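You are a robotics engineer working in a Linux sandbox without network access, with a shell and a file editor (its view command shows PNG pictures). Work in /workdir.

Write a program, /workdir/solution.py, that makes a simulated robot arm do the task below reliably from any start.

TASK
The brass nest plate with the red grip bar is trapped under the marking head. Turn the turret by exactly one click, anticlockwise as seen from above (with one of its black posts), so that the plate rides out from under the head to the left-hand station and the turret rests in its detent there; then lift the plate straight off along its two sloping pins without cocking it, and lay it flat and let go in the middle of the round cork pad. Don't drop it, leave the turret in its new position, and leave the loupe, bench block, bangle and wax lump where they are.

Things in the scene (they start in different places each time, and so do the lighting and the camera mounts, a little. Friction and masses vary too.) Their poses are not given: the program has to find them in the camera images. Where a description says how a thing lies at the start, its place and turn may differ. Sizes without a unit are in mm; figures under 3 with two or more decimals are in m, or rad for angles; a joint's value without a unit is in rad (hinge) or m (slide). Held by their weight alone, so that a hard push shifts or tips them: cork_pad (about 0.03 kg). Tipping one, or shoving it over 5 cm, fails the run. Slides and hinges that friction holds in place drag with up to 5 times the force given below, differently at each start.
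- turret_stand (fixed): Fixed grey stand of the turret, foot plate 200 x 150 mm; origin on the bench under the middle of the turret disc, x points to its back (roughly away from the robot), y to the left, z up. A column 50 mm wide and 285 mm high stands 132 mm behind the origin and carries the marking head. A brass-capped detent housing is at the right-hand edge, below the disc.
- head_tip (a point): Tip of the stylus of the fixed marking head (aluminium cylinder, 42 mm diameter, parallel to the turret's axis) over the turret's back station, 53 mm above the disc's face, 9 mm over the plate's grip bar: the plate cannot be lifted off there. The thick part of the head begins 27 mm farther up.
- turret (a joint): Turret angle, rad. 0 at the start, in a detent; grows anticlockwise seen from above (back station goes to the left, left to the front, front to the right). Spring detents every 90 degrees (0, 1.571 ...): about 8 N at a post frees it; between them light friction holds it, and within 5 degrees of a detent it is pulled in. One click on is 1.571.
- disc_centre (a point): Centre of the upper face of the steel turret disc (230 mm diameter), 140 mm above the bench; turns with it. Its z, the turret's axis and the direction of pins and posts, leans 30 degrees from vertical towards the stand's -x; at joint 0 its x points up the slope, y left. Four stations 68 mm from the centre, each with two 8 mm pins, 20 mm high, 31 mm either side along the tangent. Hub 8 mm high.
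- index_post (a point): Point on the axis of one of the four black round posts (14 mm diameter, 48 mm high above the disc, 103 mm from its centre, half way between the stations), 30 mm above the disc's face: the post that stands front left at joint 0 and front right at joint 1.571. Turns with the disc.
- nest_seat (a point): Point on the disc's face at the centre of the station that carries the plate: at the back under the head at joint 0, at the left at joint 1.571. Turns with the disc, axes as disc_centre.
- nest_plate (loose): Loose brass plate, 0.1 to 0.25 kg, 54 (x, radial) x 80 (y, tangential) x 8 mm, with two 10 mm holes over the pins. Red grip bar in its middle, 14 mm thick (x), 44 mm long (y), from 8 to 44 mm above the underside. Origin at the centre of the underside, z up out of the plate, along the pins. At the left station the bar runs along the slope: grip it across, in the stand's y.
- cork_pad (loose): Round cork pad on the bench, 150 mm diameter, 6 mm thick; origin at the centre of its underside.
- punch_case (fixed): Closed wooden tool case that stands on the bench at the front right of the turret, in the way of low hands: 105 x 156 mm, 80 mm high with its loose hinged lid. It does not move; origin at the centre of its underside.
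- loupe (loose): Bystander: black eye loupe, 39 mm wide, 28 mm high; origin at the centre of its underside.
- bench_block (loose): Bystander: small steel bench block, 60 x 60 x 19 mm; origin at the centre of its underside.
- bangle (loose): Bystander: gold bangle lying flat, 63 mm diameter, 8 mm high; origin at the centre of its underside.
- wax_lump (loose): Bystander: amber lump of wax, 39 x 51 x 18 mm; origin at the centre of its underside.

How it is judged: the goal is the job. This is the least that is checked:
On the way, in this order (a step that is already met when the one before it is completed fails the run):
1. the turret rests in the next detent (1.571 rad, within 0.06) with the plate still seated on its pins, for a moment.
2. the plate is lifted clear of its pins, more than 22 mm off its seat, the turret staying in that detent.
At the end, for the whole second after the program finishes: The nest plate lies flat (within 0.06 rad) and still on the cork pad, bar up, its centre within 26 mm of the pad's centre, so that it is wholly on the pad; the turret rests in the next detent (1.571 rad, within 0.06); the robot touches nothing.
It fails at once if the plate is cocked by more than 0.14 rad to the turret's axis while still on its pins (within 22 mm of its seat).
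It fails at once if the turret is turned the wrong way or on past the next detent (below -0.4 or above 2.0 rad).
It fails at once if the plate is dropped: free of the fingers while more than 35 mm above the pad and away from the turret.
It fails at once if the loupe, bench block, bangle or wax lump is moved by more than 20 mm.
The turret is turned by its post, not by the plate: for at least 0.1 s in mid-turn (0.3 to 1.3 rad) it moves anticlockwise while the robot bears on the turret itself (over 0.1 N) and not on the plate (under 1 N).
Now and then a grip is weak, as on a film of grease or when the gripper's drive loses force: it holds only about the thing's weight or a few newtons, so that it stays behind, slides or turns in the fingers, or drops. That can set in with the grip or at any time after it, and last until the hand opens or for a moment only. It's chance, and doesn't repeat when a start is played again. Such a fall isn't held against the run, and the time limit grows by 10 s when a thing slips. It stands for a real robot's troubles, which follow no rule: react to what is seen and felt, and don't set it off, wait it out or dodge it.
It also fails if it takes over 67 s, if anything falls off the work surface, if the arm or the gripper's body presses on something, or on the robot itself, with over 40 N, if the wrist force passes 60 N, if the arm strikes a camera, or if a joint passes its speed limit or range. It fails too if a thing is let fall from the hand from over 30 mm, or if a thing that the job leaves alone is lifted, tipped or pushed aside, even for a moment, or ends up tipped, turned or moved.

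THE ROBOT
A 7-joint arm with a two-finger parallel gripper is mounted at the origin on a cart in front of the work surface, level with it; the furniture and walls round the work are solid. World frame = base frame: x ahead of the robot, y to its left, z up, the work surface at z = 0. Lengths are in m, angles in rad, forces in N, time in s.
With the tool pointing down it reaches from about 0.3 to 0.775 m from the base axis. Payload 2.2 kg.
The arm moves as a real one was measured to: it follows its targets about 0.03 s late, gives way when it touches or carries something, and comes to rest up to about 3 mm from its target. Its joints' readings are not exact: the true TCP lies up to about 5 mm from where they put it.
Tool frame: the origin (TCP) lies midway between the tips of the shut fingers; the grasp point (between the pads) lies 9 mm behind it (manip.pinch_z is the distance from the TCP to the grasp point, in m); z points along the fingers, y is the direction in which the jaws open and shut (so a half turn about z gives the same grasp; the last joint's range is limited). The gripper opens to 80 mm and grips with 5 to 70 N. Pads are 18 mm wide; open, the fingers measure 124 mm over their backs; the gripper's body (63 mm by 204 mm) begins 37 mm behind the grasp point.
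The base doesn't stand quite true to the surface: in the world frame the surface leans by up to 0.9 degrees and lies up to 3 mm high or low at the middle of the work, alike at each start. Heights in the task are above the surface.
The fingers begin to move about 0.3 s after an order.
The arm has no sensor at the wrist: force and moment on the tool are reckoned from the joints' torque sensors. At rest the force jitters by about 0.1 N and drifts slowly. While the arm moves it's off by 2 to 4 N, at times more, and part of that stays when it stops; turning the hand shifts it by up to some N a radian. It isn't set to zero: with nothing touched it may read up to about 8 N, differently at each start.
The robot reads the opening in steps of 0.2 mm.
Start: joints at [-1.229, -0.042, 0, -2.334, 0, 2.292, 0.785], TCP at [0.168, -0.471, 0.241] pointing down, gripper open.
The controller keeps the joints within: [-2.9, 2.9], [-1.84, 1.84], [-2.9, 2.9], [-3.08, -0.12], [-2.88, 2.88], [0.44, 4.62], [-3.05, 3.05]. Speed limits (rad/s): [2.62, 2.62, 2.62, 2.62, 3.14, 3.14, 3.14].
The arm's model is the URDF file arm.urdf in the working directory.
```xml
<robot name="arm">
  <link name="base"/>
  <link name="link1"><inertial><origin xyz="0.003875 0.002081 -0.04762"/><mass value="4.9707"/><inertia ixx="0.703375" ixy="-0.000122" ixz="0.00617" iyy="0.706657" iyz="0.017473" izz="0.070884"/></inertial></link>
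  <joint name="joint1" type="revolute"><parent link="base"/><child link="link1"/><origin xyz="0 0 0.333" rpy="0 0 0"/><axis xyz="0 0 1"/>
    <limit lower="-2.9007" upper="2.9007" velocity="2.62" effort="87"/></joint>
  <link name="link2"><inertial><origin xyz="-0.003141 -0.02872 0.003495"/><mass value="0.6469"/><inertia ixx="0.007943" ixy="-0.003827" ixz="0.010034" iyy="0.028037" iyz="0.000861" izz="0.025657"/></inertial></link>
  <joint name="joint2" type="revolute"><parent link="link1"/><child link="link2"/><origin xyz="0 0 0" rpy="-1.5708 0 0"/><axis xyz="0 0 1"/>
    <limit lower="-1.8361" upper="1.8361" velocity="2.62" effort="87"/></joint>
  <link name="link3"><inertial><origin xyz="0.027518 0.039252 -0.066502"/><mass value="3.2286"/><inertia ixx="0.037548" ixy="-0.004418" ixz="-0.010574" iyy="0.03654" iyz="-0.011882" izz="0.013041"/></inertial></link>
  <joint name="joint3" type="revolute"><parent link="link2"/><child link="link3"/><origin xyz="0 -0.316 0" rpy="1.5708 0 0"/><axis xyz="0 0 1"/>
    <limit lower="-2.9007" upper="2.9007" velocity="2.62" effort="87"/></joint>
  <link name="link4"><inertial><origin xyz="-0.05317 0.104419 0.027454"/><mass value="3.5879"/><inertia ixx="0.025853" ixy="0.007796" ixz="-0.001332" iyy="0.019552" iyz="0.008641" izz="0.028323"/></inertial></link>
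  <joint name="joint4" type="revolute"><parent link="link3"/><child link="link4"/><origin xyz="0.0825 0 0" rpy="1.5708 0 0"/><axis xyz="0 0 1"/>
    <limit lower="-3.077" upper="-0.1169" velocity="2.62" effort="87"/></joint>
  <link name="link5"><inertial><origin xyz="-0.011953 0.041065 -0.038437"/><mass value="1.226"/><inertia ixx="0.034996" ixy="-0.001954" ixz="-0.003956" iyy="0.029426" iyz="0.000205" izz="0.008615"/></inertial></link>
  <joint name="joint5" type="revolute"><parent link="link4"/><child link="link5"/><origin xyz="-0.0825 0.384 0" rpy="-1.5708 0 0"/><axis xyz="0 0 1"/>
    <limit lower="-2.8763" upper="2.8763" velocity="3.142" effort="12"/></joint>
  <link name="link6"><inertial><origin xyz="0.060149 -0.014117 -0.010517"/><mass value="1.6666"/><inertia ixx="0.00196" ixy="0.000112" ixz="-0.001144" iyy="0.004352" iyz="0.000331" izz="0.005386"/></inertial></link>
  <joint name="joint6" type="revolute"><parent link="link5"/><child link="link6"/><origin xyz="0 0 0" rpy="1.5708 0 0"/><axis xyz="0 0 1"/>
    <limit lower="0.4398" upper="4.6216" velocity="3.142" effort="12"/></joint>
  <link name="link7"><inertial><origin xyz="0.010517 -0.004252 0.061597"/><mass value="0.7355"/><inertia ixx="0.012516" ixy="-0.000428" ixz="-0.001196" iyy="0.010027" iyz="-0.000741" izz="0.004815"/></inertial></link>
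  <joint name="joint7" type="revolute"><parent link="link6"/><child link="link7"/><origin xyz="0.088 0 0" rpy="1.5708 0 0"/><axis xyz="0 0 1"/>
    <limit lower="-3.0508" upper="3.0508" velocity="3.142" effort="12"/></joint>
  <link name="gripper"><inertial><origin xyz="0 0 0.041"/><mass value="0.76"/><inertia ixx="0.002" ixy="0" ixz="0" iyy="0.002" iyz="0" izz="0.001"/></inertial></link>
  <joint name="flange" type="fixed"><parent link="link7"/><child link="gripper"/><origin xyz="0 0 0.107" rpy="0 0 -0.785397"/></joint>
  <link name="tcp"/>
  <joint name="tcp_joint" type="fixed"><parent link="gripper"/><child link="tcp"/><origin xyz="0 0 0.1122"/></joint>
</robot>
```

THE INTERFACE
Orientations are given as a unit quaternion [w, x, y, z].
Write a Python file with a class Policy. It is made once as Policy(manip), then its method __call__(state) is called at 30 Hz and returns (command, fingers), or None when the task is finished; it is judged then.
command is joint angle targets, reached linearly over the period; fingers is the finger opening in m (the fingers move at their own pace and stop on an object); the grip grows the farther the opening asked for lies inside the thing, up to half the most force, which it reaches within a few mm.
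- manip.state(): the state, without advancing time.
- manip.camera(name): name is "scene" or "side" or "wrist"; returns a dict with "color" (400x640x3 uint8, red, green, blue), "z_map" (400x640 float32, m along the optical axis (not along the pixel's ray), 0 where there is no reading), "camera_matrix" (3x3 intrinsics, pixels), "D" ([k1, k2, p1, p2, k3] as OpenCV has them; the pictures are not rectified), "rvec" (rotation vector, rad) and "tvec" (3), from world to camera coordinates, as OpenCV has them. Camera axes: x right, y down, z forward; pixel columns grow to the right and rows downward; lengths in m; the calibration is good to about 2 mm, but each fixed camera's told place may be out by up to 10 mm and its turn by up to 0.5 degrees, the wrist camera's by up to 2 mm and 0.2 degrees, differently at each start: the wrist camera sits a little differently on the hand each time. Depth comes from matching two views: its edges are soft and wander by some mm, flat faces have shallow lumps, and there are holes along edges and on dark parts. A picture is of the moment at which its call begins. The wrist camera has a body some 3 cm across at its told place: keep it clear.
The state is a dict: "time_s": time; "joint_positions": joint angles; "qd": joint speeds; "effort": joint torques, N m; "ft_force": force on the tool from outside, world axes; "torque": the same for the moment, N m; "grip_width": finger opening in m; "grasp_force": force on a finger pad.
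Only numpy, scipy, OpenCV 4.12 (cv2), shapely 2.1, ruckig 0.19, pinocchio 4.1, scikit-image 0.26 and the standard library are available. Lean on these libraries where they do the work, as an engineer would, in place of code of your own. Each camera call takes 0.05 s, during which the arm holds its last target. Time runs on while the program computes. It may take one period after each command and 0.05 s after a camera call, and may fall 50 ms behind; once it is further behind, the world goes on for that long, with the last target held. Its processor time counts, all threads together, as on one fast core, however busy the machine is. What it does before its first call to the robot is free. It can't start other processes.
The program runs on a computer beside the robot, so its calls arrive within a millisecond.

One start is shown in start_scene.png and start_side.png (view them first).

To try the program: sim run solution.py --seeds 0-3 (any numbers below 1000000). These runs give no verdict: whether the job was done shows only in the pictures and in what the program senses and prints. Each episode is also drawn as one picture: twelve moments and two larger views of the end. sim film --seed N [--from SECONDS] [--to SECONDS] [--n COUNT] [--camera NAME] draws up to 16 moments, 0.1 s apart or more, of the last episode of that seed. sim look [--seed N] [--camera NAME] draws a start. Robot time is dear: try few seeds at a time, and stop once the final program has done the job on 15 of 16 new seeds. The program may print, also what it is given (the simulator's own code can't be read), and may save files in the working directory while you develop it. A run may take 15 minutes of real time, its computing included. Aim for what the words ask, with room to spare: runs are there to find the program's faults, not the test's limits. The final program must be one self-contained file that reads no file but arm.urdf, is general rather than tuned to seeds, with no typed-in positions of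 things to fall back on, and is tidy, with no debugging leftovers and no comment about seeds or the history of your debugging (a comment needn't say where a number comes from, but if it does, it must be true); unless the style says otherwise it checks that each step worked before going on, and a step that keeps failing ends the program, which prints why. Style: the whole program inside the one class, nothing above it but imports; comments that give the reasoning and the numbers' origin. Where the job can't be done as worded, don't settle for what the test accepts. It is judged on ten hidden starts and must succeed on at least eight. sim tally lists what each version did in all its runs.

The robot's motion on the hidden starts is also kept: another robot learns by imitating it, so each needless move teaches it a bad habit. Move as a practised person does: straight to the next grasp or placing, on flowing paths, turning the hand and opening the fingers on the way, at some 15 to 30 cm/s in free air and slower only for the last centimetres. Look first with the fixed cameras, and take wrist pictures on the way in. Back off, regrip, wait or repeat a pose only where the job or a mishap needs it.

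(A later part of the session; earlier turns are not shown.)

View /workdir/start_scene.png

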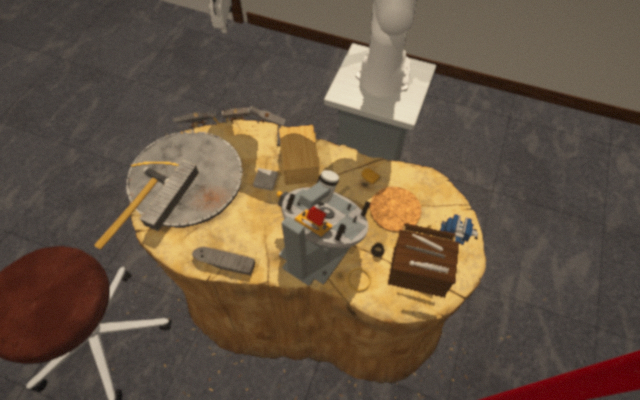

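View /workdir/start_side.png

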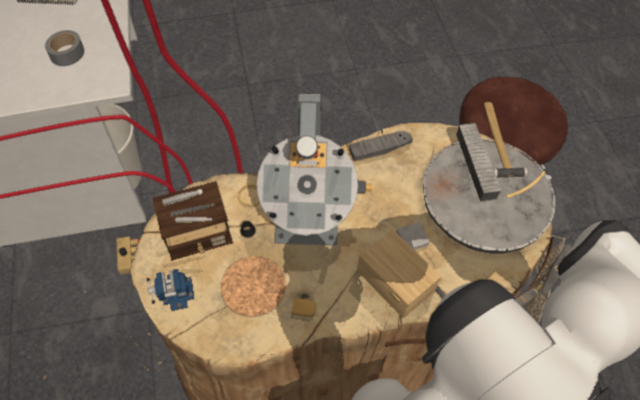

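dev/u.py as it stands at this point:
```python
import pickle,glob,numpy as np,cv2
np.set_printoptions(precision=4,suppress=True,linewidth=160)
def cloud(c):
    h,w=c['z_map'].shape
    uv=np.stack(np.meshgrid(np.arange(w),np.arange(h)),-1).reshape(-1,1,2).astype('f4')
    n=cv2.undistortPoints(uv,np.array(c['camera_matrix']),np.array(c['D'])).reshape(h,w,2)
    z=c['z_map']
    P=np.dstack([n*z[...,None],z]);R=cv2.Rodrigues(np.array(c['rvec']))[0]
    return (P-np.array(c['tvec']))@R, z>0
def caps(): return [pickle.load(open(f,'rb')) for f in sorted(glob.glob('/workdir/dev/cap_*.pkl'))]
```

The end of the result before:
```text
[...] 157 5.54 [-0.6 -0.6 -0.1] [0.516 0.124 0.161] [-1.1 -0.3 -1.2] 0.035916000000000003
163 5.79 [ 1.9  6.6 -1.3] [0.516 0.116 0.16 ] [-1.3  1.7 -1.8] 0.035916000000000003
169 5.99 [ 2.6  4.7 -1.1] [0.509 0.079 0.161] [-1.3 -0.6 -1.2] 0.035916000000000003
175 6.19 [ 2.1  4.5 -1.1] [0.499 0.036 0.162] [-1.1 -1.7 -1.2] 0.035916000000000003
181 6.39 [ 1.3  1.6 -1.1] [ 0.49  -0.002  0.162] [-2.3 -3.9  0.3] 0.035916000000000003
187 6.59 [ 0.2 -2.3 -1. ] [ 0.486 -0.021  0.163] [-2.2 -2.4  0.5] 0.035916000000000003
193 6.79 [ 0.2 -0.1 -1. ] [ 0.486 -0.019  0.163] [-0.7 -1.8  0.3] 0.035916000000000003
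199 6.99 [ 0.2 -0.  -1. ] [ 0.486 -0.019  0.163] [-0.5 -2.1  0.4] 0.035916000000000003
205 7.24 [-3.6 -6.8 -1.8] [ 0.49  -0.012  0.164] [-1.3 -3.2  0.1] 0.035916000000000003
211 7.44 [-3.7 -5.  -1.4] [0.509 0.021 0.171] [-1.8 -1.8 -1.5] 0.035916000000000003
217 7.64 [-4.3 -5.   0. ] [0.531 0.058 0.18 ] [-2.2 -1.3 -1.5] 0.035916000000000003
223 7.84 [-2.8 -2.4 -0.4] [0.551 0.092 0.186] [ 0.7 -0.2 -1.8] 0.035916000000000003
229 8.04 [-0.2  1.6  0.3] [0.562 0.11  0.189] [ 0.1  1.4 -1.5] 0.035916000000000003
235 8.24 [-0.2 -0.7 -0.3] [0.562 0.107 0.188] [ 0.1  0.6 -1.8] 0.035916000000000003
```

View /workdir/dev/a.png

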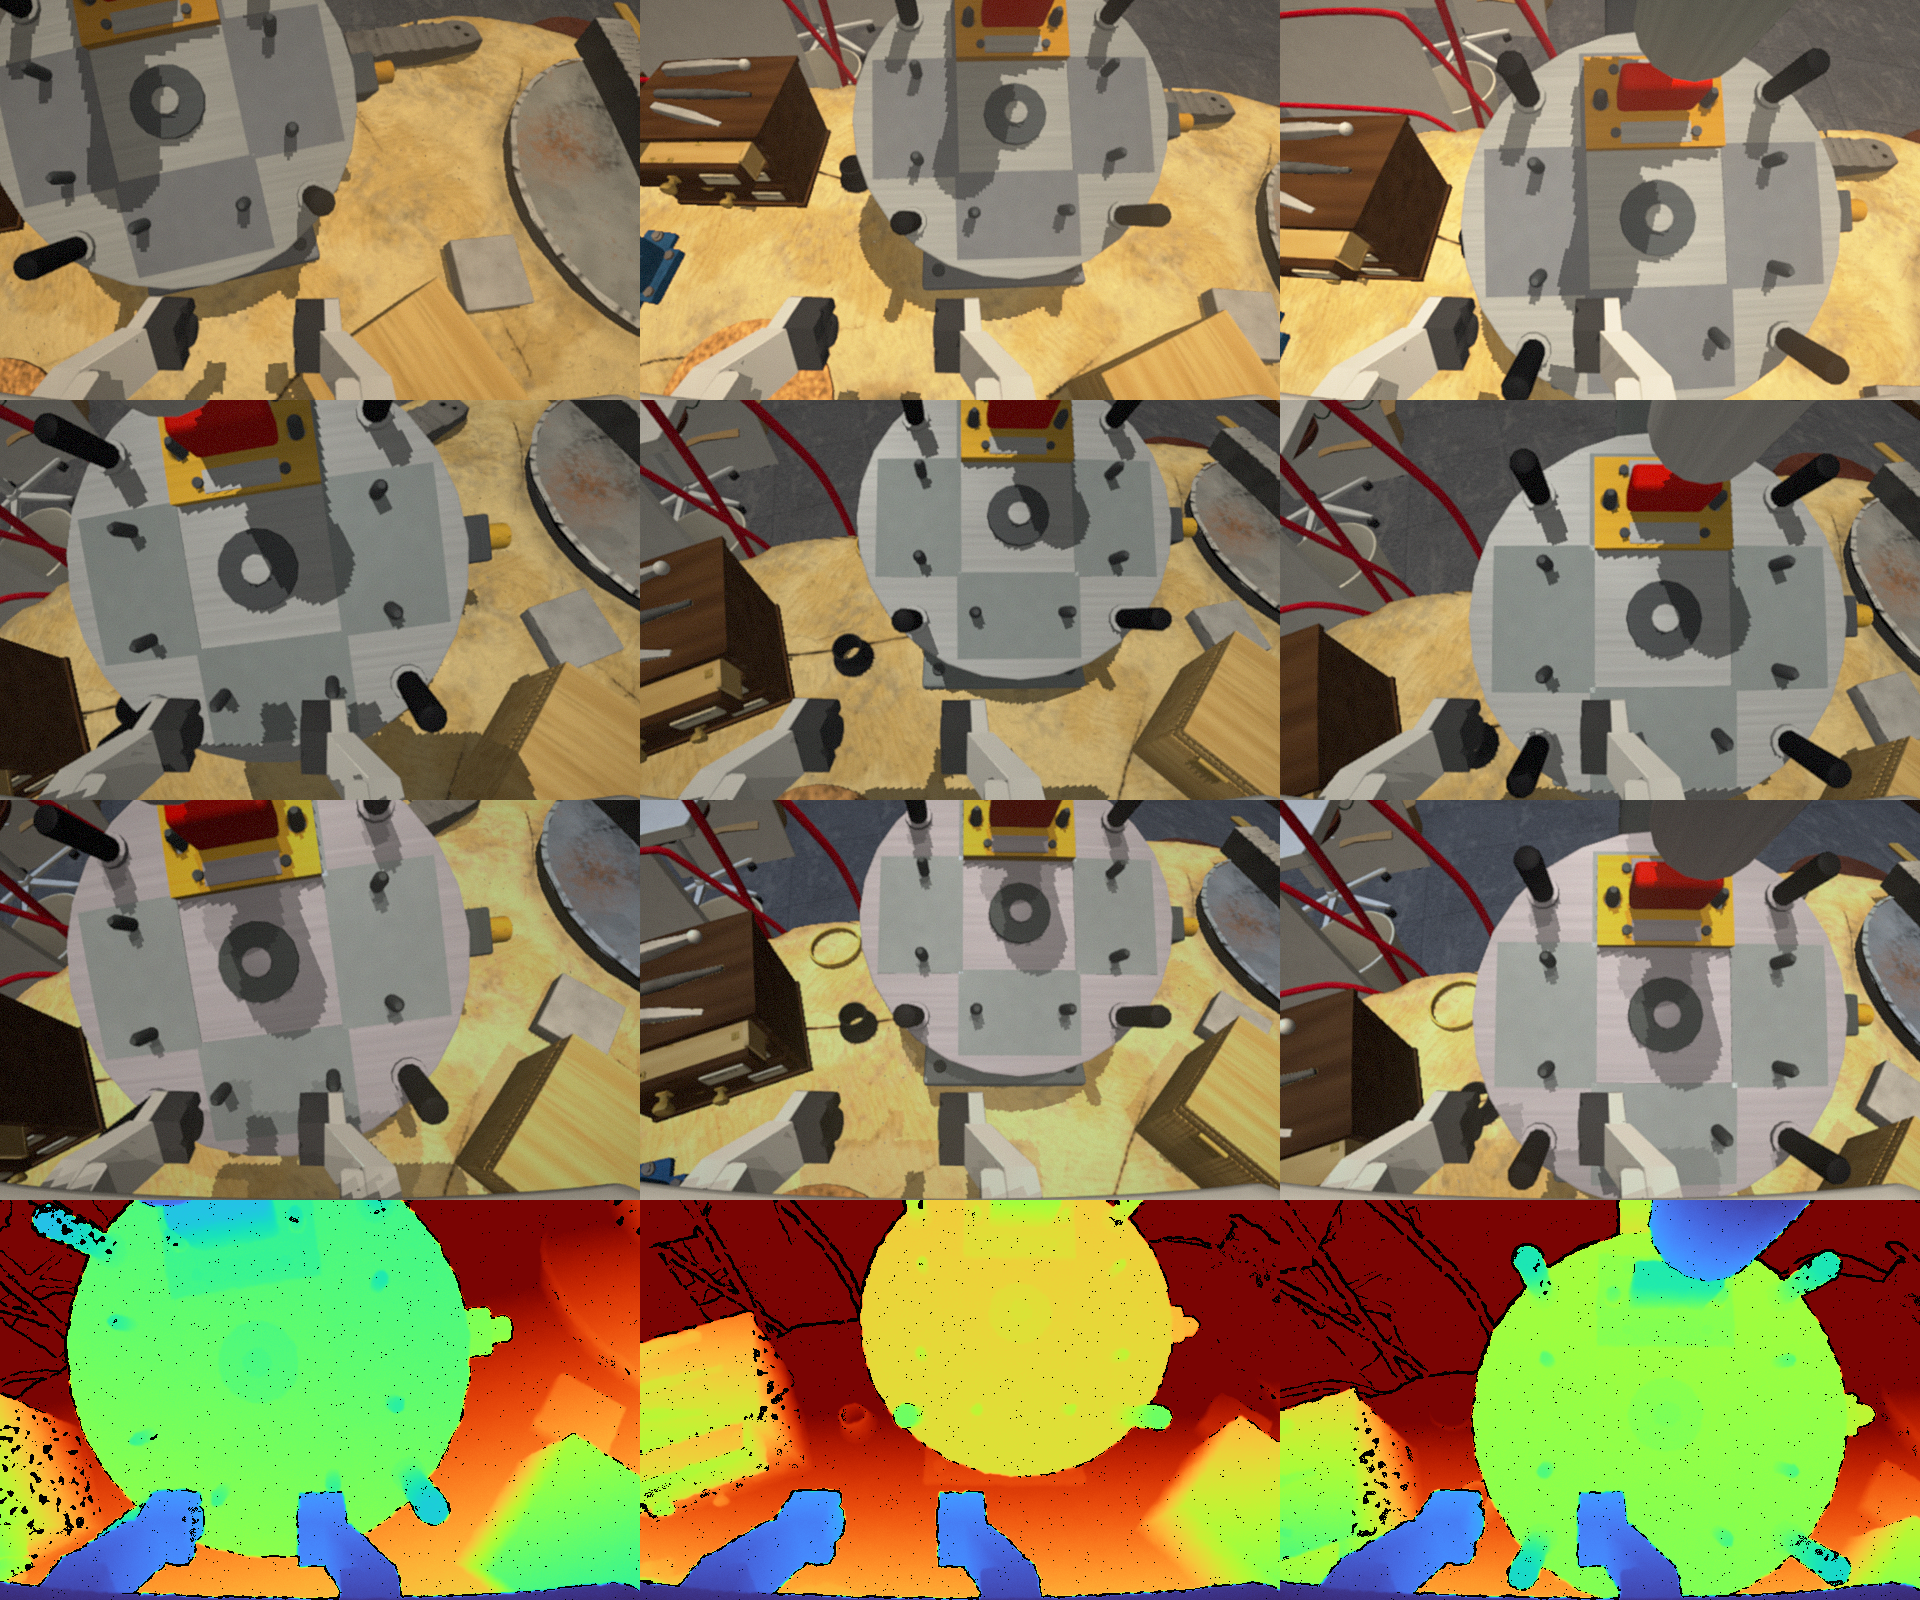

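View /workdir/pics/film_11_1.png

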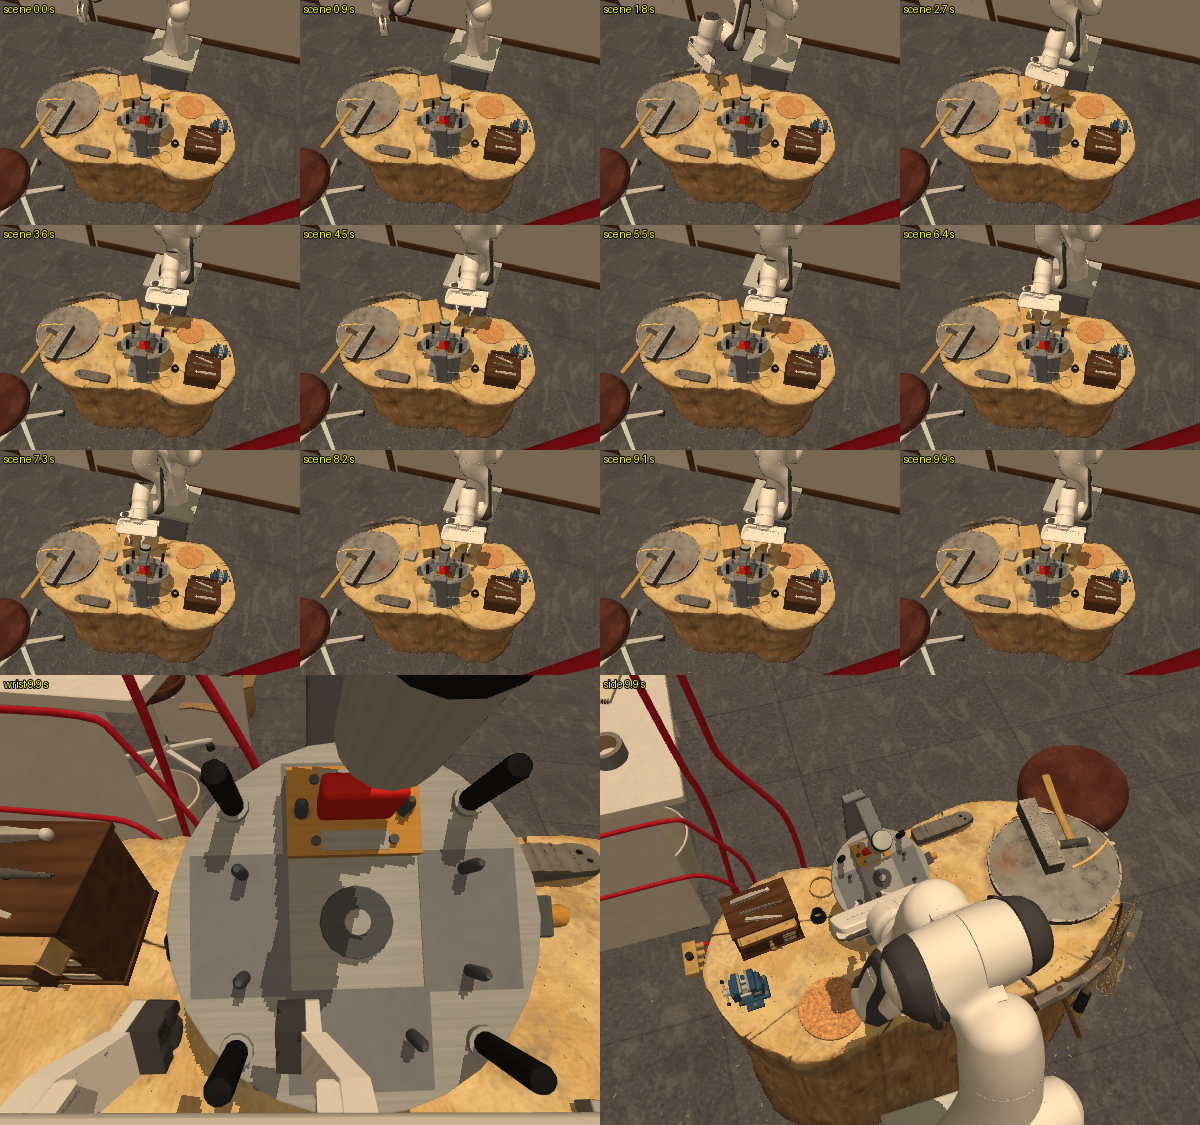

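```bash
cd /workdir; cat > solution.py <<'E'
import cv2
import numpy as np
import pinocchio as pin
import ruckig
from scipy.optimize import least_squares


class Policy:
    """Index the turret by its front-left post, then carry the nest plate to the cork pad.

    The job is written as a generator that yields one command per period. Poses are
    pinocchio SE3s; a "hand" pose is that of the grasp point, with the tool's axes.
    Lengths are in m. Sizes of things are those of the task text unless said otherwise.
    """

    class Failure(Exception):
        """A step that cannot be put right; the message says why."""

    DT = 1 / 30

    # Turret, in the frame of its disc (x up the slope, y left, z along the pins).
    TILT, DISC_HEIGHT, DISC_RADIUS = np.pi / 6, 0.140, 0.115
    POST_RADIUS, STATION_RADIUS = 0.103, 0.068
    POST_START = 0.75 * np.pi   # bearing of the front-left post at joint 0
    CLICK = np.pi / 2

    # Boxes as (centre, half sizes): the plate's two parts in its own frame ...
    SLAB = (np.array([0, 0, 0.004]), np.array([0.027, 0.040, 0.004]))
    BAR = (np.array([0, 0, 0.026]), np.array([0.007, 0.022, 0.018]))
    # ... and, in the hand frame, the gripper's body (back to the flange), the wrist camera
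    # (at its told place) and the fingers at the opening used here.
    HAND_BOXES = ((np.array([0, 0, -0.070]), np.array([0.032, 0.102, 0.033])),
                  (np.array([0.080, 0.022, -0.085]), np.array([0.015, 0.015, 0.015])),
                  (np.array([0, 0, -0.014]), np.array([0.010, 0.040, 0.023])))
    PAD_RADIUS = 0.075

    # The hand leans 25 degrees off the pins, about the jaw axis, towards the robot. Along the
    # pins it would nearly line up with the forearm (a wrist singularity) and the wrist camera
    # would pass 9 mm from the marking head; leaning, the camera clears it by about 20 mm.
    LEAN = np.radians(25)
    # A leaning pad reaches 12 mm above and below the grasp point. On the post that keeps it over
    # the 20 mm pins and under the 48 mm top; on the bar, 6 mm over the slab.
    POST_GRIP_HEIGHT, BAR_GRIP_HEIGHT = 0.035, 0.026
    HOP_HEIGHT = 0.078          # grasp point over the disc: the tips clear the posts by 18 mm
    LIFT = 0.065                # the slab then passes 17 mm over the posts
    # Post and bar are both 14 mm thick. 36 mm leaves 11 mm a side and keeps the fingers off the
    # pins; the post gets a light grip because it has to turn between the pads.
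    THICKNESS, OPEN, LIGHT_GRIP, FIRM_GRIP = 0.014, 0.036, 0.012, 0.004
    FINGER_DELAY = 0.3

    FAST, NEAR, TOUCH = 0.28, 0.15, 0.035   # m/s: free air, close to things, into contact
    TRIES = 4

    def __init__(self, manip):
        self.manip = manip
        self.model = pin.buildModelFromUrdf("arm.urdf")
        self.data = self.model.createData()
        self.tcp = self.model.getFrameId("tcp")
        self.to_tcp = self.pose([0, 0, manip.pinch_z])
        # The controller's ranges are the URDF's, rounded; stay 0.03 rad inside them.
        self.q_min = self.model.lowerPositionLimit + 0.03
        self.q_max = self.model.upperPositionLimit - 0.03
        self.rays = {}
        self.moves, self.clock = [], 0.0
        self.script = self.job()

    def __call__(self, state):
        self.state = state
        try:
            return next(self.script, None)
        except self.Failure as why:
            print("Stopped:", why)
            return None

    # ------------------------------------------------------------------ the job

    def job(self):
        self.q = self.command = np.array(self.state["joint_positions"])
        self.opening = self.OPEN
        self.survey()
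        yield from self.swing_to_turret()
        yield from self.index_turret()
        yield from self.move_plate()
        print("Done: the turret is one click on and the plate lies on the pad.")

    def survey(self):
        """Place the turret, the pad and the obstacles roughly, from the fixed cameras."""
        views = [self.look("side"), self.look("scene")]
        self.stand = self.spot_disc(views[0])
        self.pad = self.find_pad(views)
        if self.pad is None:
            raise self.Failure("the cork pad is not in sight")
        self.obstacles = np.vstack([self.solid_points(view) for view in views])

    def swing_to_turret(self):
        """Swing to a hand's breadth above the post, ending while the hand still moves.

        The wrist passes its singularity on the way, so this move is made in joint space: the
        joints' offset from the posture at the far end fades out. Fading linearly would bulge out
        over the turret, so the middle is drawn half way in to the straight line.
        """
        start, hover = self.q, self.backed(self.post_grasp(self.stand, 0), 0.09)
        # Seed: elbow up, wrist bent outwards. Joints 3 and 5 are drawn to zero.
        end = np.array([0, 0.2, 0, -2.4, 0, 3.6, 0.8])
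        for _ in range(40):
            end = self.solve(end, hover, pull=np.array([0, 0, 0.2, 0, 0.2, 0, 0]))
        origin, middle = self.hand(start).translation, (start + end) / 2
        chord = (origin + hover.translation) / 2
        inwards = (chord - self.hand(middle).translation) * [0.5, 0.5, 1] + [0, 0, 0.015]
        bend = np.linalg.pinv(self.jacobian(middle)[:3]) @ inwards
        self.q, self.base, self.goal = end, hover, hover
        self.begin(1.05 * np.linalg.norm(hover.translation - origin), self.FAST,
                   joints=lambda s: (1 - s) * (start - end) + 4 * s * (1 - s) * bend)
        yield from self.follow(lead=0.3)

    def index_turret(self):
        """Turn the turret by its post and stop on the way to the plate, the click confirmed."""
        self.stand = disc = self.fit_disc(self.look("wrist"), self.stand)
        angle = 0.0
        for _ in range(self.TRIES):
            if (yield from self.grasp(self.post_grasp(disc, angle), self.LIGHT_GRIP)):
                yield from self.turn(disc, angle)
            # Rise clear of the posts and set off for the plate, looking on the way.
            yield from self.release()
            here = disc.actInv(self.goal.translation)
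            self.go(self.backed(self.goal, (self.HOP_HEIGHT - here[2]) / np.cos(self.LEAN)),
                    self.NEAR)
            yield from self.follow(lead=0.25)
            self.go(self.backed(self.bar_grasp(self.seat(disc, self.CLICK)), 0.058), self.FAST)
            yield from self.follow(lead=0.3)
            disc, angle = self.read_turret(self.look("wrist"))
            if abs(angle - self.CLICK) < 0.04:   # the detent holds it closer than this
                self.left_seat = self.seat(disc, angle)
                return
            if not -0.3 < angle < 1.9:
                break
            print(f"The turret stands at {angle:.2f} rad; taking the post again.")
            self.go(self.backed(self.post_grasp(disc, angle), 0.05), self.NEAR)
            yield from self.follow(lead=0.1)
        raise self.Failure(f"the turret is at {angle:.2f} rad, not in the next detent")

    def turn(self, disc, angle):
        """Lead the post round its circle to the next detent.

        The hand keeps its heading: the jaws are never more than 45 degrees off the post's
        path, so the pads push it even if the grip is weak, and it is the plate's heading too.
        """
        def post(s):
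            return self.post_grasp(disc, angle + s * (self.CLICK - angle)).translation

        start = post(0)
        self.begin(self.POST_RADIUS * abs(self.CLICK - angle), 0.12,
                   shift=lambda s: post(s) - start, accel=0.35)
        self.goal = self.pose(self.goal.translation + post(1) - start, self.goal.rotation)
        # 45 N is well over the detent's 8 N and under the wrist's 60 N limit.
        jammed = self.pressed(45)
        if not (yield from self.follow(lead=self.FINGER_DELAY / 2, stop=jammed)):
            print("The turret resists; letting go.")

    def move_plate(self):
        """Bring the plate to the pad, picking it up again wherever a slip leaves it."""
        plate, on_pins = self.left_seat, True
        for _ in range(self.TRIES):
            hand = self.bar_grasp(plate)
            placed = False
            if (yield from self.grasp(hand, self.FIRM_GRIP)):
                self.in_hand = hand.actInv(plate)
                placed = yield from self.carry(plate)
            yield from self.release()
            self.go(self.backed(self.goal, 0.07), self.NEAR)
            yield from self.follow()
            self.look("wrist")
            return

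    def carry(self, plate):
        """Lift the plate along its own axis and lay it on the pad; False if it is lost."""
        self.go(self.pose(self.LIFT * plate.rotation[:, 2]) * self.goal, 0.12)
        if not (yield from self.follow(lead=0.25, stop=self.empty)):
            return False
        self.look("wrist")
        heading = self.placing_heading()
        self.go(self.placing(heading, 0.13), self.FAST)
        if not (yield from self.follow(lead=0.45, stop=self.empty)):
            return False
        self.go(self.placing(heading, 0.05), self.FAST)
        if not (yield from self.follow(lead=0.3, stop=self.empty)):
            return False
        view = self.look("wrist")
        pad = self.find_pad([view], near=self.pad)
        self.pad = self.pad if pad is None else pad
        self.go(self.placing(heading, 0.008), self.NEAR)
        if not (yield from self.follow(lead=0.15, stop=self.empty)):
            return False
        self.go(self.placing(heading, -0.005), self.TOUCH)
        yield from self.follow(stop=self.pressed(5), braking=1)
        return True

    def grasp(self, hand, squeeze):
        """Come in along the fingers and shut them on a 14 mm thing; True if it is held."""
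        # The sideways correction is a move of its own, so it is over before the fingers arrive.
        self.go(self.backed(hand, -hand.actInv(self.goal.translation)[2]), self.NEAR)
        self.go(hand, self.NEAR, accel=0.4)
        blocked = self.pressed(15)
        if not (yield from self.follow(lead=self.FINGER_DELAY, stop=blocked)):
            print("The fingers met something on the way in.")
            return False
        self.opening = squeeze
        yield from self.follow()
        for _ in range(30):
            if self.state["grasp_force"] > 3 and abs(self.state["grip_width"] - self.THICKNESS) < 0.002:
                yield self.step()
                return True
            yield self.step()
        return abs(self.state["grip_width"] - self.THICKNESS) < 0.002

    def release(self):
        """Open the fingers and wait until they stand 3 mm off on either side."""
        self.opening = self.OPEN
        for _ in range(45):
            if self.state["grip_width"] > self.THICKNESS + 0.006 and not self.moves:
                return
            yield self.step()
        raise self.Failure("the fingers do not open")

    def empty(self):
        return self.state["grip_width"] < self.THICKNESS - 0.004

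    def pressed(self, limit):
        """A test for the force changing by `limit` from now; the reading has no true zero."""
        zero = np.array(self.state["ft_force"])
        return lambda: np.linalg.norm(self.state["ft_force"] - zero) > limit

    # ------------------------------------------------------------------ where the hand goes

    @staticmethod
    def pose(position=(0, 0, 0), rotation=np.eye(3)):
        return pin.SE3(np.array(rotation, float), np.array(position, float))

    def backed(self, hand, distance):
        return hand * self.pose([0, 0, -distance])

    def leaning(self):
        """Hand axes in a frame with z up: jaws along y, wrist camera on the +x side."""
        return pin.rpy.rpyToMatrix(np.pi, -self.LEAN, 0)

    def post_grasp(self, disc, angle):
        bearing = self.POST_START + angle
        return disc * self.pose([self.POST_RADIUS * np.cos(bearing),
                                 self.POST_RADIUS * np.sin(bearing),
                                 self.POST_GRIP_HEIGHT], self.leaning())

    def seat(self, disc, angle):
        return (disc * self.pose(rotation=pin.rpy.rpyToMatrix(0, 0, angle))
                * self.pose([self.STATION_RADIUS, 0, 0]))

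    def bar_grasp(self, plate):
        """Across the bar, over the centre of mass, with the wrist camera on the plate's -y side."""
        across = pin.rpy.rpyToMatrix(0, 0, -np.pi / 2) @ self.leaning()
        return plate * self.pose([0, 0, self.BAR_GRIP_HEIGHT], across)

    def placing(self, heading, height):
        """The hand that holds the plate level, `height` over the middle of the pad."""
        plate = self.pose(self.pad + [0, 0, height], pin.rpy.rpyToMatrix(0, 0, heading + np.pi / 2))
        return plate * self.in_hand.inverse()

    def placing_heading(self):
        """The least turn of the hand that leaves it 30 mm of room at the pad, or else the most.

        Headings stay within 0.6 rad of straight out from the base, where the arm is supple.
        """
        now = np.arctan2(-self.goal.rotation[0, 1], self.goal.rotation[1, 1]) + np.pi
        now = (now + np.pi) % (2 * np.pi) - np.pi
        headings = np.arctan2(self.pad[1], self.pad[0]) + np.linspace(-0.6, 0.6, 9)
        return max(headings, key=lambda h: min(self.room(self.placing(h, 0)), 0.03)
                   - 0.005 * abs(h - now))

    def room(self, hand):
        """Distance from the hand to the nearest obstacle."""
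        near = self.obstacles[np.linalg.norm(self.obstacles - hand.translation, axis=1) < 0.2]
        points = self.local(hand, near)
        return min(self.box_distance(points, box).min(initial=0.1) for box in self.HAND_BOXES)

    # ------------------------------------------------------------------ motion

    def begin(self, length, speed, shift=None, turn=None, joints=None, accel=0.7):
        """Start a jerk-limited move from s = 0 to 1. Moves add up, so one that starts while the
        last is slowing down rounds the corner between them."""
        length = max(length, 1e-4)
        request, profile = ruckig.InputParameter(1), ruckig.Trajectory(1)
        request.current_position, request.target_position = [0.0], [length]
        request.max_velocity, request.max_acceleration = [speed], [accel]
        request.max_jerk = [7 * accel]
        ruckig.Ruckig(1).calculate(request, profile)
        start = self.clock

        def progress():
            return profile.at_time(min(self.clock - start, profile.duration))[0][0] / length

        self.moves.append(dict(end=start + profile.duration, progress=progress,
                               shift=shift, turn=turn, joints=joints))

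    def go(self, hand, speed, accel=0.7):
        """Start a straight move on from the last goal; 1 rad of turn counts as 0.25 m."""
        shift = hand.translation - self.goal.translation
        turn = pin.log3(hand.rotation @ self.goal.rotation.T)
        self.begin(max(np.linalg.norm(shift), 0.25 * np.linalg.norm(turn)), speed,
                   shift=lambda s: s * shift, turn=turn, accel=accel)
        self.goal = hand

    def follow(self, lead=0.0, stop=None, braking=5):
        """Run the moves until `lead` s before their end. If stop() comes true, halt within
        `braking` periods and return False."""
        while any(move["end"] - self.clock > lead for move in self.moves):
            if stop is not None and stop():
                for rate in np.linspace(1, 0, braking + 1)[1:]:
                    yield self.step(rate)
                self.moves, self.q = [], self.command
                self.base = self.goal = self.hand(self.q)
                return False
            yield self.step()
        return True

    def step(self, rate=1.0):
        """The next command. The clock counts commands, so a picture pauses the path."""
        self.clock += rate * self.DT
        position, rotation, offset = self.base.translation, self.base.rotation, 0
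        for move in list(self.moves):
            s = move["progress"]()
            if move["shift"] is not None:
                position = position + move["shift"](s)
            if move["turn"] is not None:
                rotation = pin.exp3(s * move["turn"]) @ rotation
            if move["joints"] is not None:
                offset = move["joints"](s)
            if move is self.moves[0] and self.clock >= move["end"]:
                self.base = self.pose(position, rotation)
                self.moves.pop(0)
        target = self.pose(position, rotation)
        self.q = self.solve(self.solve(self.q, target), target)
        if np.linalg.norm(self.hand(self.q).translation - position) > 0.01:
            raise self.Failure("the path leaves the arm's reach")
        # Never ask for more than 70 % of a joint's speed limit.
        change = self.q + offset - self.command
        excess = np.max(np.abs(change) / (0.7 * self.model.velocityLimit * self.DT))
        self.command = np.clip(self.command + change / max(excess, 1), self.q_min, self.q_max)
        return self.command, self.opening

    def hand(self, q):
        pin.framesForwardKinematics(self.model, self.data, q)
        return self.data.oMf[self.tcp] * self.to_tcp.inverse()

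    def jacobian(self, q):
        return pin.computeFrameJacobian(self.model, self.data, q, self.tcp, pin.LOCAL_WORLD_ALIGNED)

    def solve(self, q, hand, pull=0.0):
        """One damped least-squares step towards `hand`. The spare freedom draws joints to zero
        by `pull` and keeps them out of the last 0.1 rad of their range."""
        now, target = self.hand(q) * self.to_tcp, hand * self.to_tcp
        error = np.r_[target.translation - now.translation,
                      pin.log3(target.rotation @ now.rotation.T)]
        spare = -pull * q + 0.1 * (np.clip(q, self.q_min + 0.1, self.q_max - 0.1) - q)
        jac = self.jacobian(q)
        change = spare + jac.T @ np.linalg.solve(jac @ jac.T + 1e-5 * np.eye(6), error - jac @ spare)
        change /= max(np.abs(change).max() / 0.2, 1)
        return np.clip(q + change, self.q_min, self.q_max)

    # ------------------------------------------------------------------ seeing

    def look(self, name):
        """Take a picture; return its colours and world points, and where depth is valid."""
        hand = self.hand(np.array(self.manip.state()["joint_positions"]))
        shot = self.manip.camera(name)
        stride = 2 if name == "wrist" else 1   # close up, every other pixel is plenty
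        depth = shot["z_map"][::stride, ::stride]
        if name not in self.rays:
            pixels = np.indices(depth.shape, np.float32)[::-1].reshape(2, -1).T * stride
            flat = cv2.undistortPoints(np.ascontiguousarray(pixels[:, None]),
                                       np.array(shot["camera_matrix"]), np.array(shot["D"]))
            self.rays[name] = np.dstack([flat.reshape(*depth.shape, 2), np.ones_like(depth)])
        rotation = cv2.Rodrigues(np.array(shot["rvec"], float))[0].astype(np.float32)
        eye = -rotation.T @ np.array(shot["tvec"], np.float32)
        rays = cv2.transform(self.rays[name], rotation.T)
        return dict(color=shot["color"][::stride, ::stride].astype(np.float32) + 1, depth=depth,
                    valid=depth > 0, points=eye + rays * depth[..., None], eye=eye, rays=rays,
                    hand=hand)

    @staticmethod
    def local(frame, points):
        return (points - frame.translation) @ frame.rotation

    @staticmethod
    def box_distance(points, box):
        """Signed distance from the surface of a box."""
        beyond = np.abs(points - box[0]) - box[1]
        return np.linalg.norm(np.maximum(beyond, 0), axis=1) + np.minimum(beyond.max(axis=1), 0)

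    @staticmethod
    def largest_patch(mask):
        count, labels, stats, _ = cv2.connectedComponentsWithStats(mask.astype(np.uint8))
        return labels == 1 + np.argmax(stats[1:, cv2.CC_STAT_AREA]) if count > 1 else mask

    @staticmethod
    def crisp(view, step):
        """Pixels away from depth edges, where the readings smear between near and far."""
        filled = cv2.medianBlur(np.ascontiguousarray(view["depth"]), 3)
        return view["valid"] & (cv2.morphologyEx(filled, cv2.MORPH_GRADIENT, np.ones((3, 3))) < step)

    def solid_points(self, view):
        """Whatever stands over 35 mm high (the bystanders are lower), thinned out."""
        height = view["points"][..., 2]
        return view["points"][self.crisp(view, 0.015) & (height > 0.035) & (height < 0.35)][::3]

    def spot_disc(self, view):
        """The disc is the largest face that slopes 30 degrees towards the robot at its height."""
        points, valid = view["points"], view["valid"].astype(np.float32)
        smooth = (cv2.blur(points * valid[..., None], (5, 5))
                  / np.maximum(cv2.blur(valid, (5, 5)), 0.01)[..., None])
        rows, cols = np.nonzero(view["valid"][3:-3, 3:-3]
                                & (np.abs(points[3:-3, 3:-3, 2] - self.DISC_HEIGHT) < 0.07))
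        rows, cols = rows + 3, cols + 3
        normals = np.cross(smooth[rows + 3, cols] - smooth[rows - 3, cols],
                           smooth[rows, cols + 3] - smooth[rows, cols - 3])
        normals /= np.linalg.norm(normals, axis=1, keepdims=True) + 1e-12
        sloping = np.zeros_like(valid, np.uint8)
        sloping[rows, cols] = ((np.abs(np.arccos(normals[:, 2].clip(-1, 1)) - self.TILT) < 0.2)
                               & (normals[:, 0] < 0))
        patch = self.largest_patch(cv2.morphologyEx(sloping, cv2.MORPH_OPEN, np.ones((3, 3))) > 0)
        if patch.sum() < 500:
            raise self.Failure("the turret's disc is not in sight")
        normal = np.median(normals[patch[rows, cols]], axis=0)
        slope = pin.rpy.rpyToMatrix(0, -self.TILT, np.arctan2(-normal[1], -normal[0]))
        face = self.fit_face(view, self.pose(points[patch].mean(axis=0), slope), band=0.006)
        # The told height and tilt are better known than this camera's own pose.
        normal = face.rotation[:, 2]
        return self.pose([*face.translation[:2], self.DISC_HEIGHT],
                         pin.rpy.rpyToMatrix(0, -self.TILT, np.arctan2(-normal[1], -normal[0])))

    def fit_face(self, view, guess, band):
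        """Fit the disc's plane, then a circle to its rim. The x axis stays near the guess's."""
        inside = view["valid"] & (np.square(view["points"] - guess.translation.astype(np.float32))
                                  .sum(axis=2) < (self.DISC_RADIUS + 0.04) ** 2)
        points = view["points"][inside]
        centre, normal = guess.translation, guess.rotation[:, 2]
        sample = points[::max(len(points) // 3000, 1)]
        for width in (0.03, 0.012, 2 * band, band, band):
            face = sample[np.abs((sample - centre) @ normal) < width]
            if len(face) < 200:
                raise self.Failure("the turret's disc is not where it was seen")
            centre = face.mean(axis=0)
            normal = np.linalg.eigh(np.cov(face.T))[1][:, 0]
            normal *= np.sign(normal[2])
        tip = pin.Quaternion.FromTwoVectors(guess.rotation[:, 2], normal).matrix()
        plane = self.pose(guess.translation + (centre - guess.translation) @ normal * normal,
                          tip @ guess.rotation)
        flat = np.zeros_like(inside)
        flat[inside] = np.abs((points - centre) @ normal) < band
        outline = cv2.findContours(self.largest_patch(flat).astype(np.uint8), cv2.RETR_EXTERNAL,
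                                   cv2.CHAIN_APPROX_NONE)[0][0][:, 0]
        rays = view["rays"][outline[:, 1], outline[:, 0]]
        hits = view["eye"] + rays * ((centre - view["eye"]) @ normal / (rays @ normal))[:, None]
        rim = self.local(plane, hits)[:, :2]
        # Parts of the outline belong to the fingers, the head or the picture's border: a
        # robust loss, tightened in two stages, ignores them.
        circle = np.array([0, 0, self.DISC_RADIUS])
        for scale in (0.006, 0.001):
            circle = least_squares(lambda c: np.linalg.norm(rim - c[:2], axis=1) - c[2], circle,
                                   loss="cauchy", f_scale=scale, xtol=1e-4).x
        if abs(circle[2] - self.DISC_RADIUS) > 0.008:
            raise self.Failure("the sloping face is not the size of the turret's disc")
        return plane * self.pose([circle[0], circle[1], 0])

    def fit_disc(self, view, guess):
        """The disc from close up, its x axis turned onto the station nearest the guess's."""
        face = self.fit_face(view, guess, band=0.003)
        points = self.local(face, view["points"][view["valid"] & (view["depth"] < 0.4)])
        points = points[np.abs(points[:, 2] - 0.044) < 0.008]
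        tops = points[np.abs(np.hypot(points[:, 0], points[:, 1]) - self.POST_RADIUS) < 0.010]
        if len(tops) < 15:
            raise self.Failure("the turret's posts are not in sight")
        # Four posts half way between four stations: average the fourfold bearing.
        turned = np.angle(-np.exp(4j * np.arctan2(tops[:, 1], tops[:, 0])).sum()) / 4
        return face * self.pose(rotation=pin.rpy.rpyToMatrix(0, 0, turned))

    def read_turret(self, view):
        """The disc's frame at joint 0 as seen now, and the turret's angle: the posts give it
        within a quarter turn, the red bar tells which quarter."""
        disc = self.fit_disc(view, self.stand)
        up_slope = self.stand.rotation.T @ disc.rotation[:, 0]
        angle = np.arctan2(up_slope[1], up_slope[0])
        disc = disc * self.pose(rotation=pin.rpy.rpyToMatrix(0, 0, -angle))
        red = self.local(disc, view["points"][self.red(view)])
        red = red[(np.linalg.norm(red[:, :2], axis=1) < 0.095) & (np.abs(red[:, 2] - 0.03) < 0.025)]
        if len(red) < 20:
            raise self.Failure("the plate is not on the turret")
        bearing = np.arctan2(red[:, 1].mean(), red[:, 0].mean())
        return disc, angle + self.CLICK * np.round((bearing - angle) / self.CLICK)

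    @staticmethod
    def red(view):
        """The grip bar. Cork, brass and wood have under twice as much red as green."""
        r, g, b = np.moveaxis(view["color"], 2, 0)
        return view["valid"] & (r > 2.5 * g) & (r > 2.5 * b) & (r > 35)

    def find_pad(self, views, near=None):
        """Centre of the pad's upper face, or None: the 150 mm circle on the bench that is most
        clearly redder and higher than the ring round it, in a map seen from above."""
        cell, half = (0.005, 0.8) if near is None else (0.002, 0.13)
        corner = (np.zeros(2) if near is None else near[:2]) - half
        size = int(2 * half / cell)
        reach = int((self.PAD_RADIUS + 0.018) / cell)
        radius = cell * np.hypot(*np.mgrid[-reach:reach + 1, -reach:reach + 1])
        disc = (radius < self.PAD_RADIUS).astype(np.float32)
        ring = ((radius >= self.PAD_RADIUS) & (radius < reach * cell)).astype(np.float32)
        score, low_points = 0, []
        for view in views:
            low = view["valid"] & (np.abs(view["points"][..., 2]) < 0.025) & self.crisp(view, 0.015)
            points, color = view["points"][low], view["color"][low]
            index = np.floor((points[:, :2] - corner) / cell).astype(int)
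            keep = ((index >= 0) & (index < size)).all(axis=1)
            index = index[keep] @ [size, 1]
            # The pad is about 0.15 up in log(red / green) and 6 mm up in height: weigh them alike.
            cue = np.log(color[keep, 0] / color[keep, 1]) / 0.15 + points[keep, 2] / 0.006
            count = np.bincount(index, minlength=size * size).reshape(size, size)
            mean = np.bincount(index, cue, size * size).reshape(size, size) / np.maximum(count, 1)
            seen = (count > 0).astype(np.float32)
            (cover_in, sum_in), (cover_out, sum_out) = (
                [cv2.filter2D(layer.astype(np.float32), -1, kernel / kernel.sum(),
                              borderType=cv2.BORDER_CONSTANT) for layer in (seen, mean)]
                for kernel in (disc, ring))
            enough = (cover_in > (0.8 if near is None else 0.25)) & (cover_out > 0.3)
            score = score + enough * (sum_in / np.maximum(cover_in, 0.1)
                                      - sum_out / np.maximum(cover_out, 0.1))
            low_points.append(points)
        if score.max() < 0.8 * len(views):
            return None
        centre = corner + cell * (np.array(np.unravel_index(score.argmax(), score.shape)) + 0.5)
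        points = np.vstack(low_points)
        on_pad = np.linalg.norm(points[:, :2] - centre, axis=1) < self.PAD_RADIUS - 0.008
        return np.r_[centre, np.median(points[on_pad, 2])]
E
cat > dev/off.py <<'E'
from u import *
import sys,os,time
sys.path.insert(0,'/workdir');os.chdir('/workdir')
from solution import Policy
class M:
    pinch_z=.0088
    def set(s,c,st=None): s.c=c;s.st=st or c['st']
    def camera(s,n): return s.c
    def state(s): return s.st
man=M()
def view(p,c,n,st=None): man.set(c,st);return p.look(n)
E
cat > dev/t1.py <<'E'
from off import *
import pinocchio as pin
for d in caps():
    p=Policy(man);t=time.process_time();v=[view(p,d[n],n,d['st']) for n in('side','scene')];s=p.spot_disc(v[0]);pad=p.find_pad(v);o=np.vstack([p.solid_points(x) for x in v])
    print(s.translation,np.degrees(pin.rpy.matrixToRpy(s.rotation)),pad,len(o),time.process_time()-t)
for fn in sorted(glob.glob('dev/fly_*.pkl')):
    log,pics=pickle.load(open(fn,'rb'));p=Policy(man);p.stand=s=p.spot_disc(view(p,pics[0],'side'));print('coarse',s.translation,np.degrees(pin.rpy.matrixToRpy(s.rotation)))
    for c in pics[2:8]:
        t=time.process_time();v=view(p,c,'wrist');d=p.fit_disc(v,s);t=time.process_time()-t
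        try: a=p.read_turret(v)[1]
        except Exception as e:a=e
        print(d.translation,np.degrees(pin.rpy.matrixToRpy(d.rotation)),round(t,3),a)
E
cd dev; OMP_NUM_THREADS=1 python t1.py
```

```text
Traceback (most recent call last):
  File "/workdir/dev/t1.py", line 4, in <module>
    p=Policy(man);t=time.process_time();v=[view(p,d[n],n,d['st']) for n in('side','scene')];s=p.spot_disc(v[0]);pad=p.find_pad(v);o=np.vstack([p.solid_points(x) for x in v])
                                                                                              ~~~~~~~~~~~^^^^^^
  File "/workdir/solution.py", line 431, in spot_disc
    slope = pin.rpy.rpyToMatrix(0, -self.TILT, np.arctan2(-normal[1], -normal[0]))
Boost.Python.ArgumentError: Python argument types in
    None.rpyToMatrix(int, float, numpy.float32)
did not match C++ signature:
    rpyToMatrix(Eigen::MatrixBase<Eigen::Matrix<double, 3, 1, 0, 3, 1> > rpy)
    rpyToMatrix(double roll, double pitch, double yaw)
```

```bash
cd /workdir; python - <<'E'
import re
s=open('solution.py').read()
s=s.replace('pin.rpy.rpyToMatrix(','self.rpy(')
s=s.replace('''    def backed(self''','''    @staticmethod
    def rpy(*angles):
        return pin.rpy.rpyToMatrix(np.array(angles, float))

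    def backed(self''')
open('solution.py','w').write(s)
E
cd dev; OMP_NUM_THREADS=1 python t1.py
```

```text
Traceback (most recent call last):
  File "/workdir/dev/t1.py", line 4, in <module>
    p=Policy(man);t=time.process_time();v=[view(p,d[n],n,d['st']) for n in('side','scene')];s=p.spot_disc(v[0]);pad=p.find_pad(v);o=np.vstack([p.solid_points(x) for x in v])
                                                                                              ~~~~~~~~~~~^^^^^^
  File "/workdir/solution.py", line 436, in spot_disc
    face = self.fit_face(view, self.pose(points[patch].mean(axis=0), slope), band=0.006)
  File "/workdir/solution.py", line 473, in fit_face
    raise self.Failure("the sloping face is not the size of the turret's disc")
solution.Policy.Failure: the sloping face is not the size of the turret's disc
```

```bash
cd /workdir/dev; cat > t2.py <<'E'
from off import *
import solution
ls=solution.least_squares
def f(fun,x,**k):
    r=ls(fun,x,**k);print(r.x,len(r.fun),np.percentile(r.fun,[10,30,50,70,90]),r.nfev);return r
solution.least_squares=f
for d in caps():
    p=Policy(man)
    try:print(p.spot_disc(view(p,d['side'],'side',d['st'])).translation)
    except Exception as e:print(e)
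E
python t2.py
```

```text
[ 0.0111 -0.0013  0.1035] 471 [-0.0372 -0.0067 -0.0006  0.0019  0.0069] 10
[ 0.0129 -0.0007  0.1049] 471 [-0.0406 -0.0087 -0.0017  0.0007  0.0046] 12
the sloping face is not the size of the turret's disc
[ 0.0079 -0.0012  0.1046] 417 [-0.0408 -0.0069 -0.0005  0.0014  0.0042] 10
[ 0.0086 -0.0012  0.1054] 417 [-0.0422 -0.008  -0.0012  0.0007  0.0034] 6
the sloping face is not the size of the turret's disc
[0.01   0.0032 0.1048] 435 [-0.046  -0.0095 -0.0007  0.0019  0.0039] 11
[0.0117 0.0032 0.1064] 435 [-0.049  -0.0116 -0.0018  0.0003  0.0022] 6
the sloping face is not the size of the turret's disc
[ 0.0102 -0.0008  0.103 ] 477 [-0.0445 -0.0082 -0.001   0.0019  0.0042] 10
[ 0.0112 -0.001   0.1041] 477 [-0.0467 -0.0099 -0.0022  0.0006  0.0032] 11
the sloping face is not the size of the turret's disc
[0.0098 0.0017 0.1038] 447 [-0.0403 -0.0069 -0.0006  0.0017  0.0038] 11
[0.0108 0.002  0.1048] 447 [-0.0422 -0.0086 -0.0013  0.0007  0.0025] 8
the sloping face is not the size of the turret's disc
[0.011  0.0022 0.104 ] 437 [-0.0463 -0.0109 -0.0012  0.0019  0.0042] 9
[0.0114 0.0031 0.1054] 437 [-0.048  -0.0122 -0.0024  0.0003  0.003 ] 9
the sloping face is not the size of the turret's disc
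[0.0087 0.     0.1041] 429 [-0.0357 -0.0054 -0.0008  0.002   0.0045] 10
[0.0099 0.     0.1058] 429 [-0.0385 -0.0077 -0.0023  0.0005  0.0026] 27
the sloping face is not the size of the turret's disc
[ 0.0129 -0.0004  0.1047] 432 [-0.0389 -0.0057 -0.0007  0.0022  0.0045] 9
[0.0151 0.0007 0.106 ] 432 [-0.042  -0.0075 -0.0015  0.0006  0.0039] 11
the sloping face is not the size of the turret's disc
```

```bash
cd /workdir; python - <<'E'
s=open('solution.py').read()
s=s.replace('''        if abs(circle[2] - self.DISC_RADIUS) > 0.008:
''','''        # Soft depth edges eat into the rim, by some 10 mm in the fixed cameras.
        if not -0.02 < circle[2] - self.DISC_RADIUS < 0.008:
''')
open('solution.py','w').write(s)
E
cd dev; sed -i 's/^for d in caps():/import solution\nls=solution.least_squares\ndef f(*a,**k):\n    r=ls(*a,**k)\n    if k["f_scale"]<.002:print("r=%.4f"%r.x[2],end=" ")\n    return r\nsolution.least_squares=f\nfor d in caps():/' t1.py; OMP_NUM_THREADS=1 python t1.py
```

```text
r=0.1049 [0.6127 0.0141 0.14  ] [  0.     -30.       8.2428] [0.4075 0.1975 0.0001] 8681 0.15377477199999995
r=0.1054 [ 0.61   -0.0148  0.14  ] [  0.     -30.     -14.4628] [0.4525 0.1675 0.0008] 9363 0.149526174
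r=0.1064 [0.607  0.0062 0.14  ] [  0.     -30.      -0.3984] [0.4275 0.1925 0.0025] 8849 0.135382306
r=0.1041 [0.6205 0.0154 0.14  ] [  0.     -30.     -16.9982] [ 0.4425  0.2275 -0.0062] 8883 0.13588835600000004
r=0.1048 [0.6213 0.0048 0.14  ] [  0.     -30.      -9.0433] [0.4575 0.1175 0.0089] 9652 0.13926048299999993
r=0.1054 [0.6047 0.0281 0.14  ] [  0.     -30.     -13.8667] [0.4125 0.2275 0.0041] 9713 0.13667561299999997
r=0.1058 [0.6148 0.0066 0.14  ] [  0.     -30.      -7.4456] [0.4625 0.2125 0.0112] 12117 0.13687448400000002
r=0.1060 [0.6022 0.0463 0.14  ] [  0.     -30.      -9.7998] [0.4625 0.2175 0.0072] 9321 0.14353151800000008
r=0.1054 coarse [0.6128 0.0126 0.14  ] [  0.   -30.     8.59]
r=0.1104 r=0.1104 [0.614  0.0216 0.1392] [  0.1562 -30.0559  10.082 ] 0.026 the plate is not on the turret
r=0.1115 r=0.1115 [0.6145 0.0233 0.1395] [ -0.0293 -30.0181  10.2958] 0.014 0.02577729060952804
r=0.1113 r=0.1113 [0.614  0.0231 0.139 ] [  0.1027 -29.9978  10.0083] 0.013 0.021437299239812947
r=0.1117 r=0.1117 [0.6144 0.0234 0.1394] [  0.0603 -29.9831  10.1935] 0.014 0.024239915130297957
r=0.1110 r=0.1110 [0.6146 0.0206 0.1398] [ -0.2777 -30.0384  10.7877] 0.021 0.0332026814885906
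r=0.1117 r=0.1117 [0.6149 0.0233 0.1402] [  0.0839 -29.9953  10.1316] 0.015 0.023302238426754034
r=0.1048 coarse [0.6208 0.0149 0.14  ] [  0.     -30.     -16.4461]
r=0.1116 r=0.1116 [0.6253 0.0159 0.1406] [  0.508  -29.9726 -16.5771] 0.019 -0.0019797976510868218
r=0.1114 r=0.1114 [0.6244 0.0167 0.1389] [  0.4314 -29.9475 -16.5873] 0.014 -0.002134952671126224
r=0.1112 r=0.1112 [0.6242 0.0168 0.1383] [  0.4261 -29.8824 -16.6531] 0.012 -0.0031318854425930426
r=0.1115 r=0.1115 [0.6245 0.0164 0.1385] [  0.5479 -29.8705 -16.8838] 0.013 -0.006624266986644104
r=0.1111 r=0.1111 [0.6238 0.014  0.1394] [  0.0073 -29.9591 -15.9285] 0.015 0.007826965496183953
r=0.1115 r=0.1115 [0.6251 0.0166 0.1393] [  0.4261 -29.9271 -16.563 ] 0.013 -0.001768064553678929
r=0.1057 coarse [0.6051 0.0294 0.14  ] [  0.     -30.     -13.9521]
r=0.1119 r=0.1119 [0.6125 0.0312 0.1392] [  0.1686 -29.92   -14.4141] 0.019 -0.006988307462110533
r=0.1117 r=0.1117 [0.6119 0.0318 0.138 ] [  0.2699 -29.8679 -14.7599] 0.013 -0.012226156352263451
r=0.1116 r=0.1116 [0.6116 0.0318 0.1376] [  0.3788 -29.8943 -15.023 ] 0.013 -0.016203722020313265
r=0.1117 r=0.1117 [0.6119 0.0317 0.1378] [  0.2879 -29.8308 -14.8431] 0.013 -0.013490372111527245
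r=0.1117 r=0.1117 [0.6116 0.0296 0.1384] [ -0.0758 -29.9385 -14.2978] 0.013 -0.005228726503733077
r=0.1118 r=0.1118 [0.6125 0.0318 0.1386] [  0.215  -29.8503 -14.6654] 0.014 -0.010798024324939105
```

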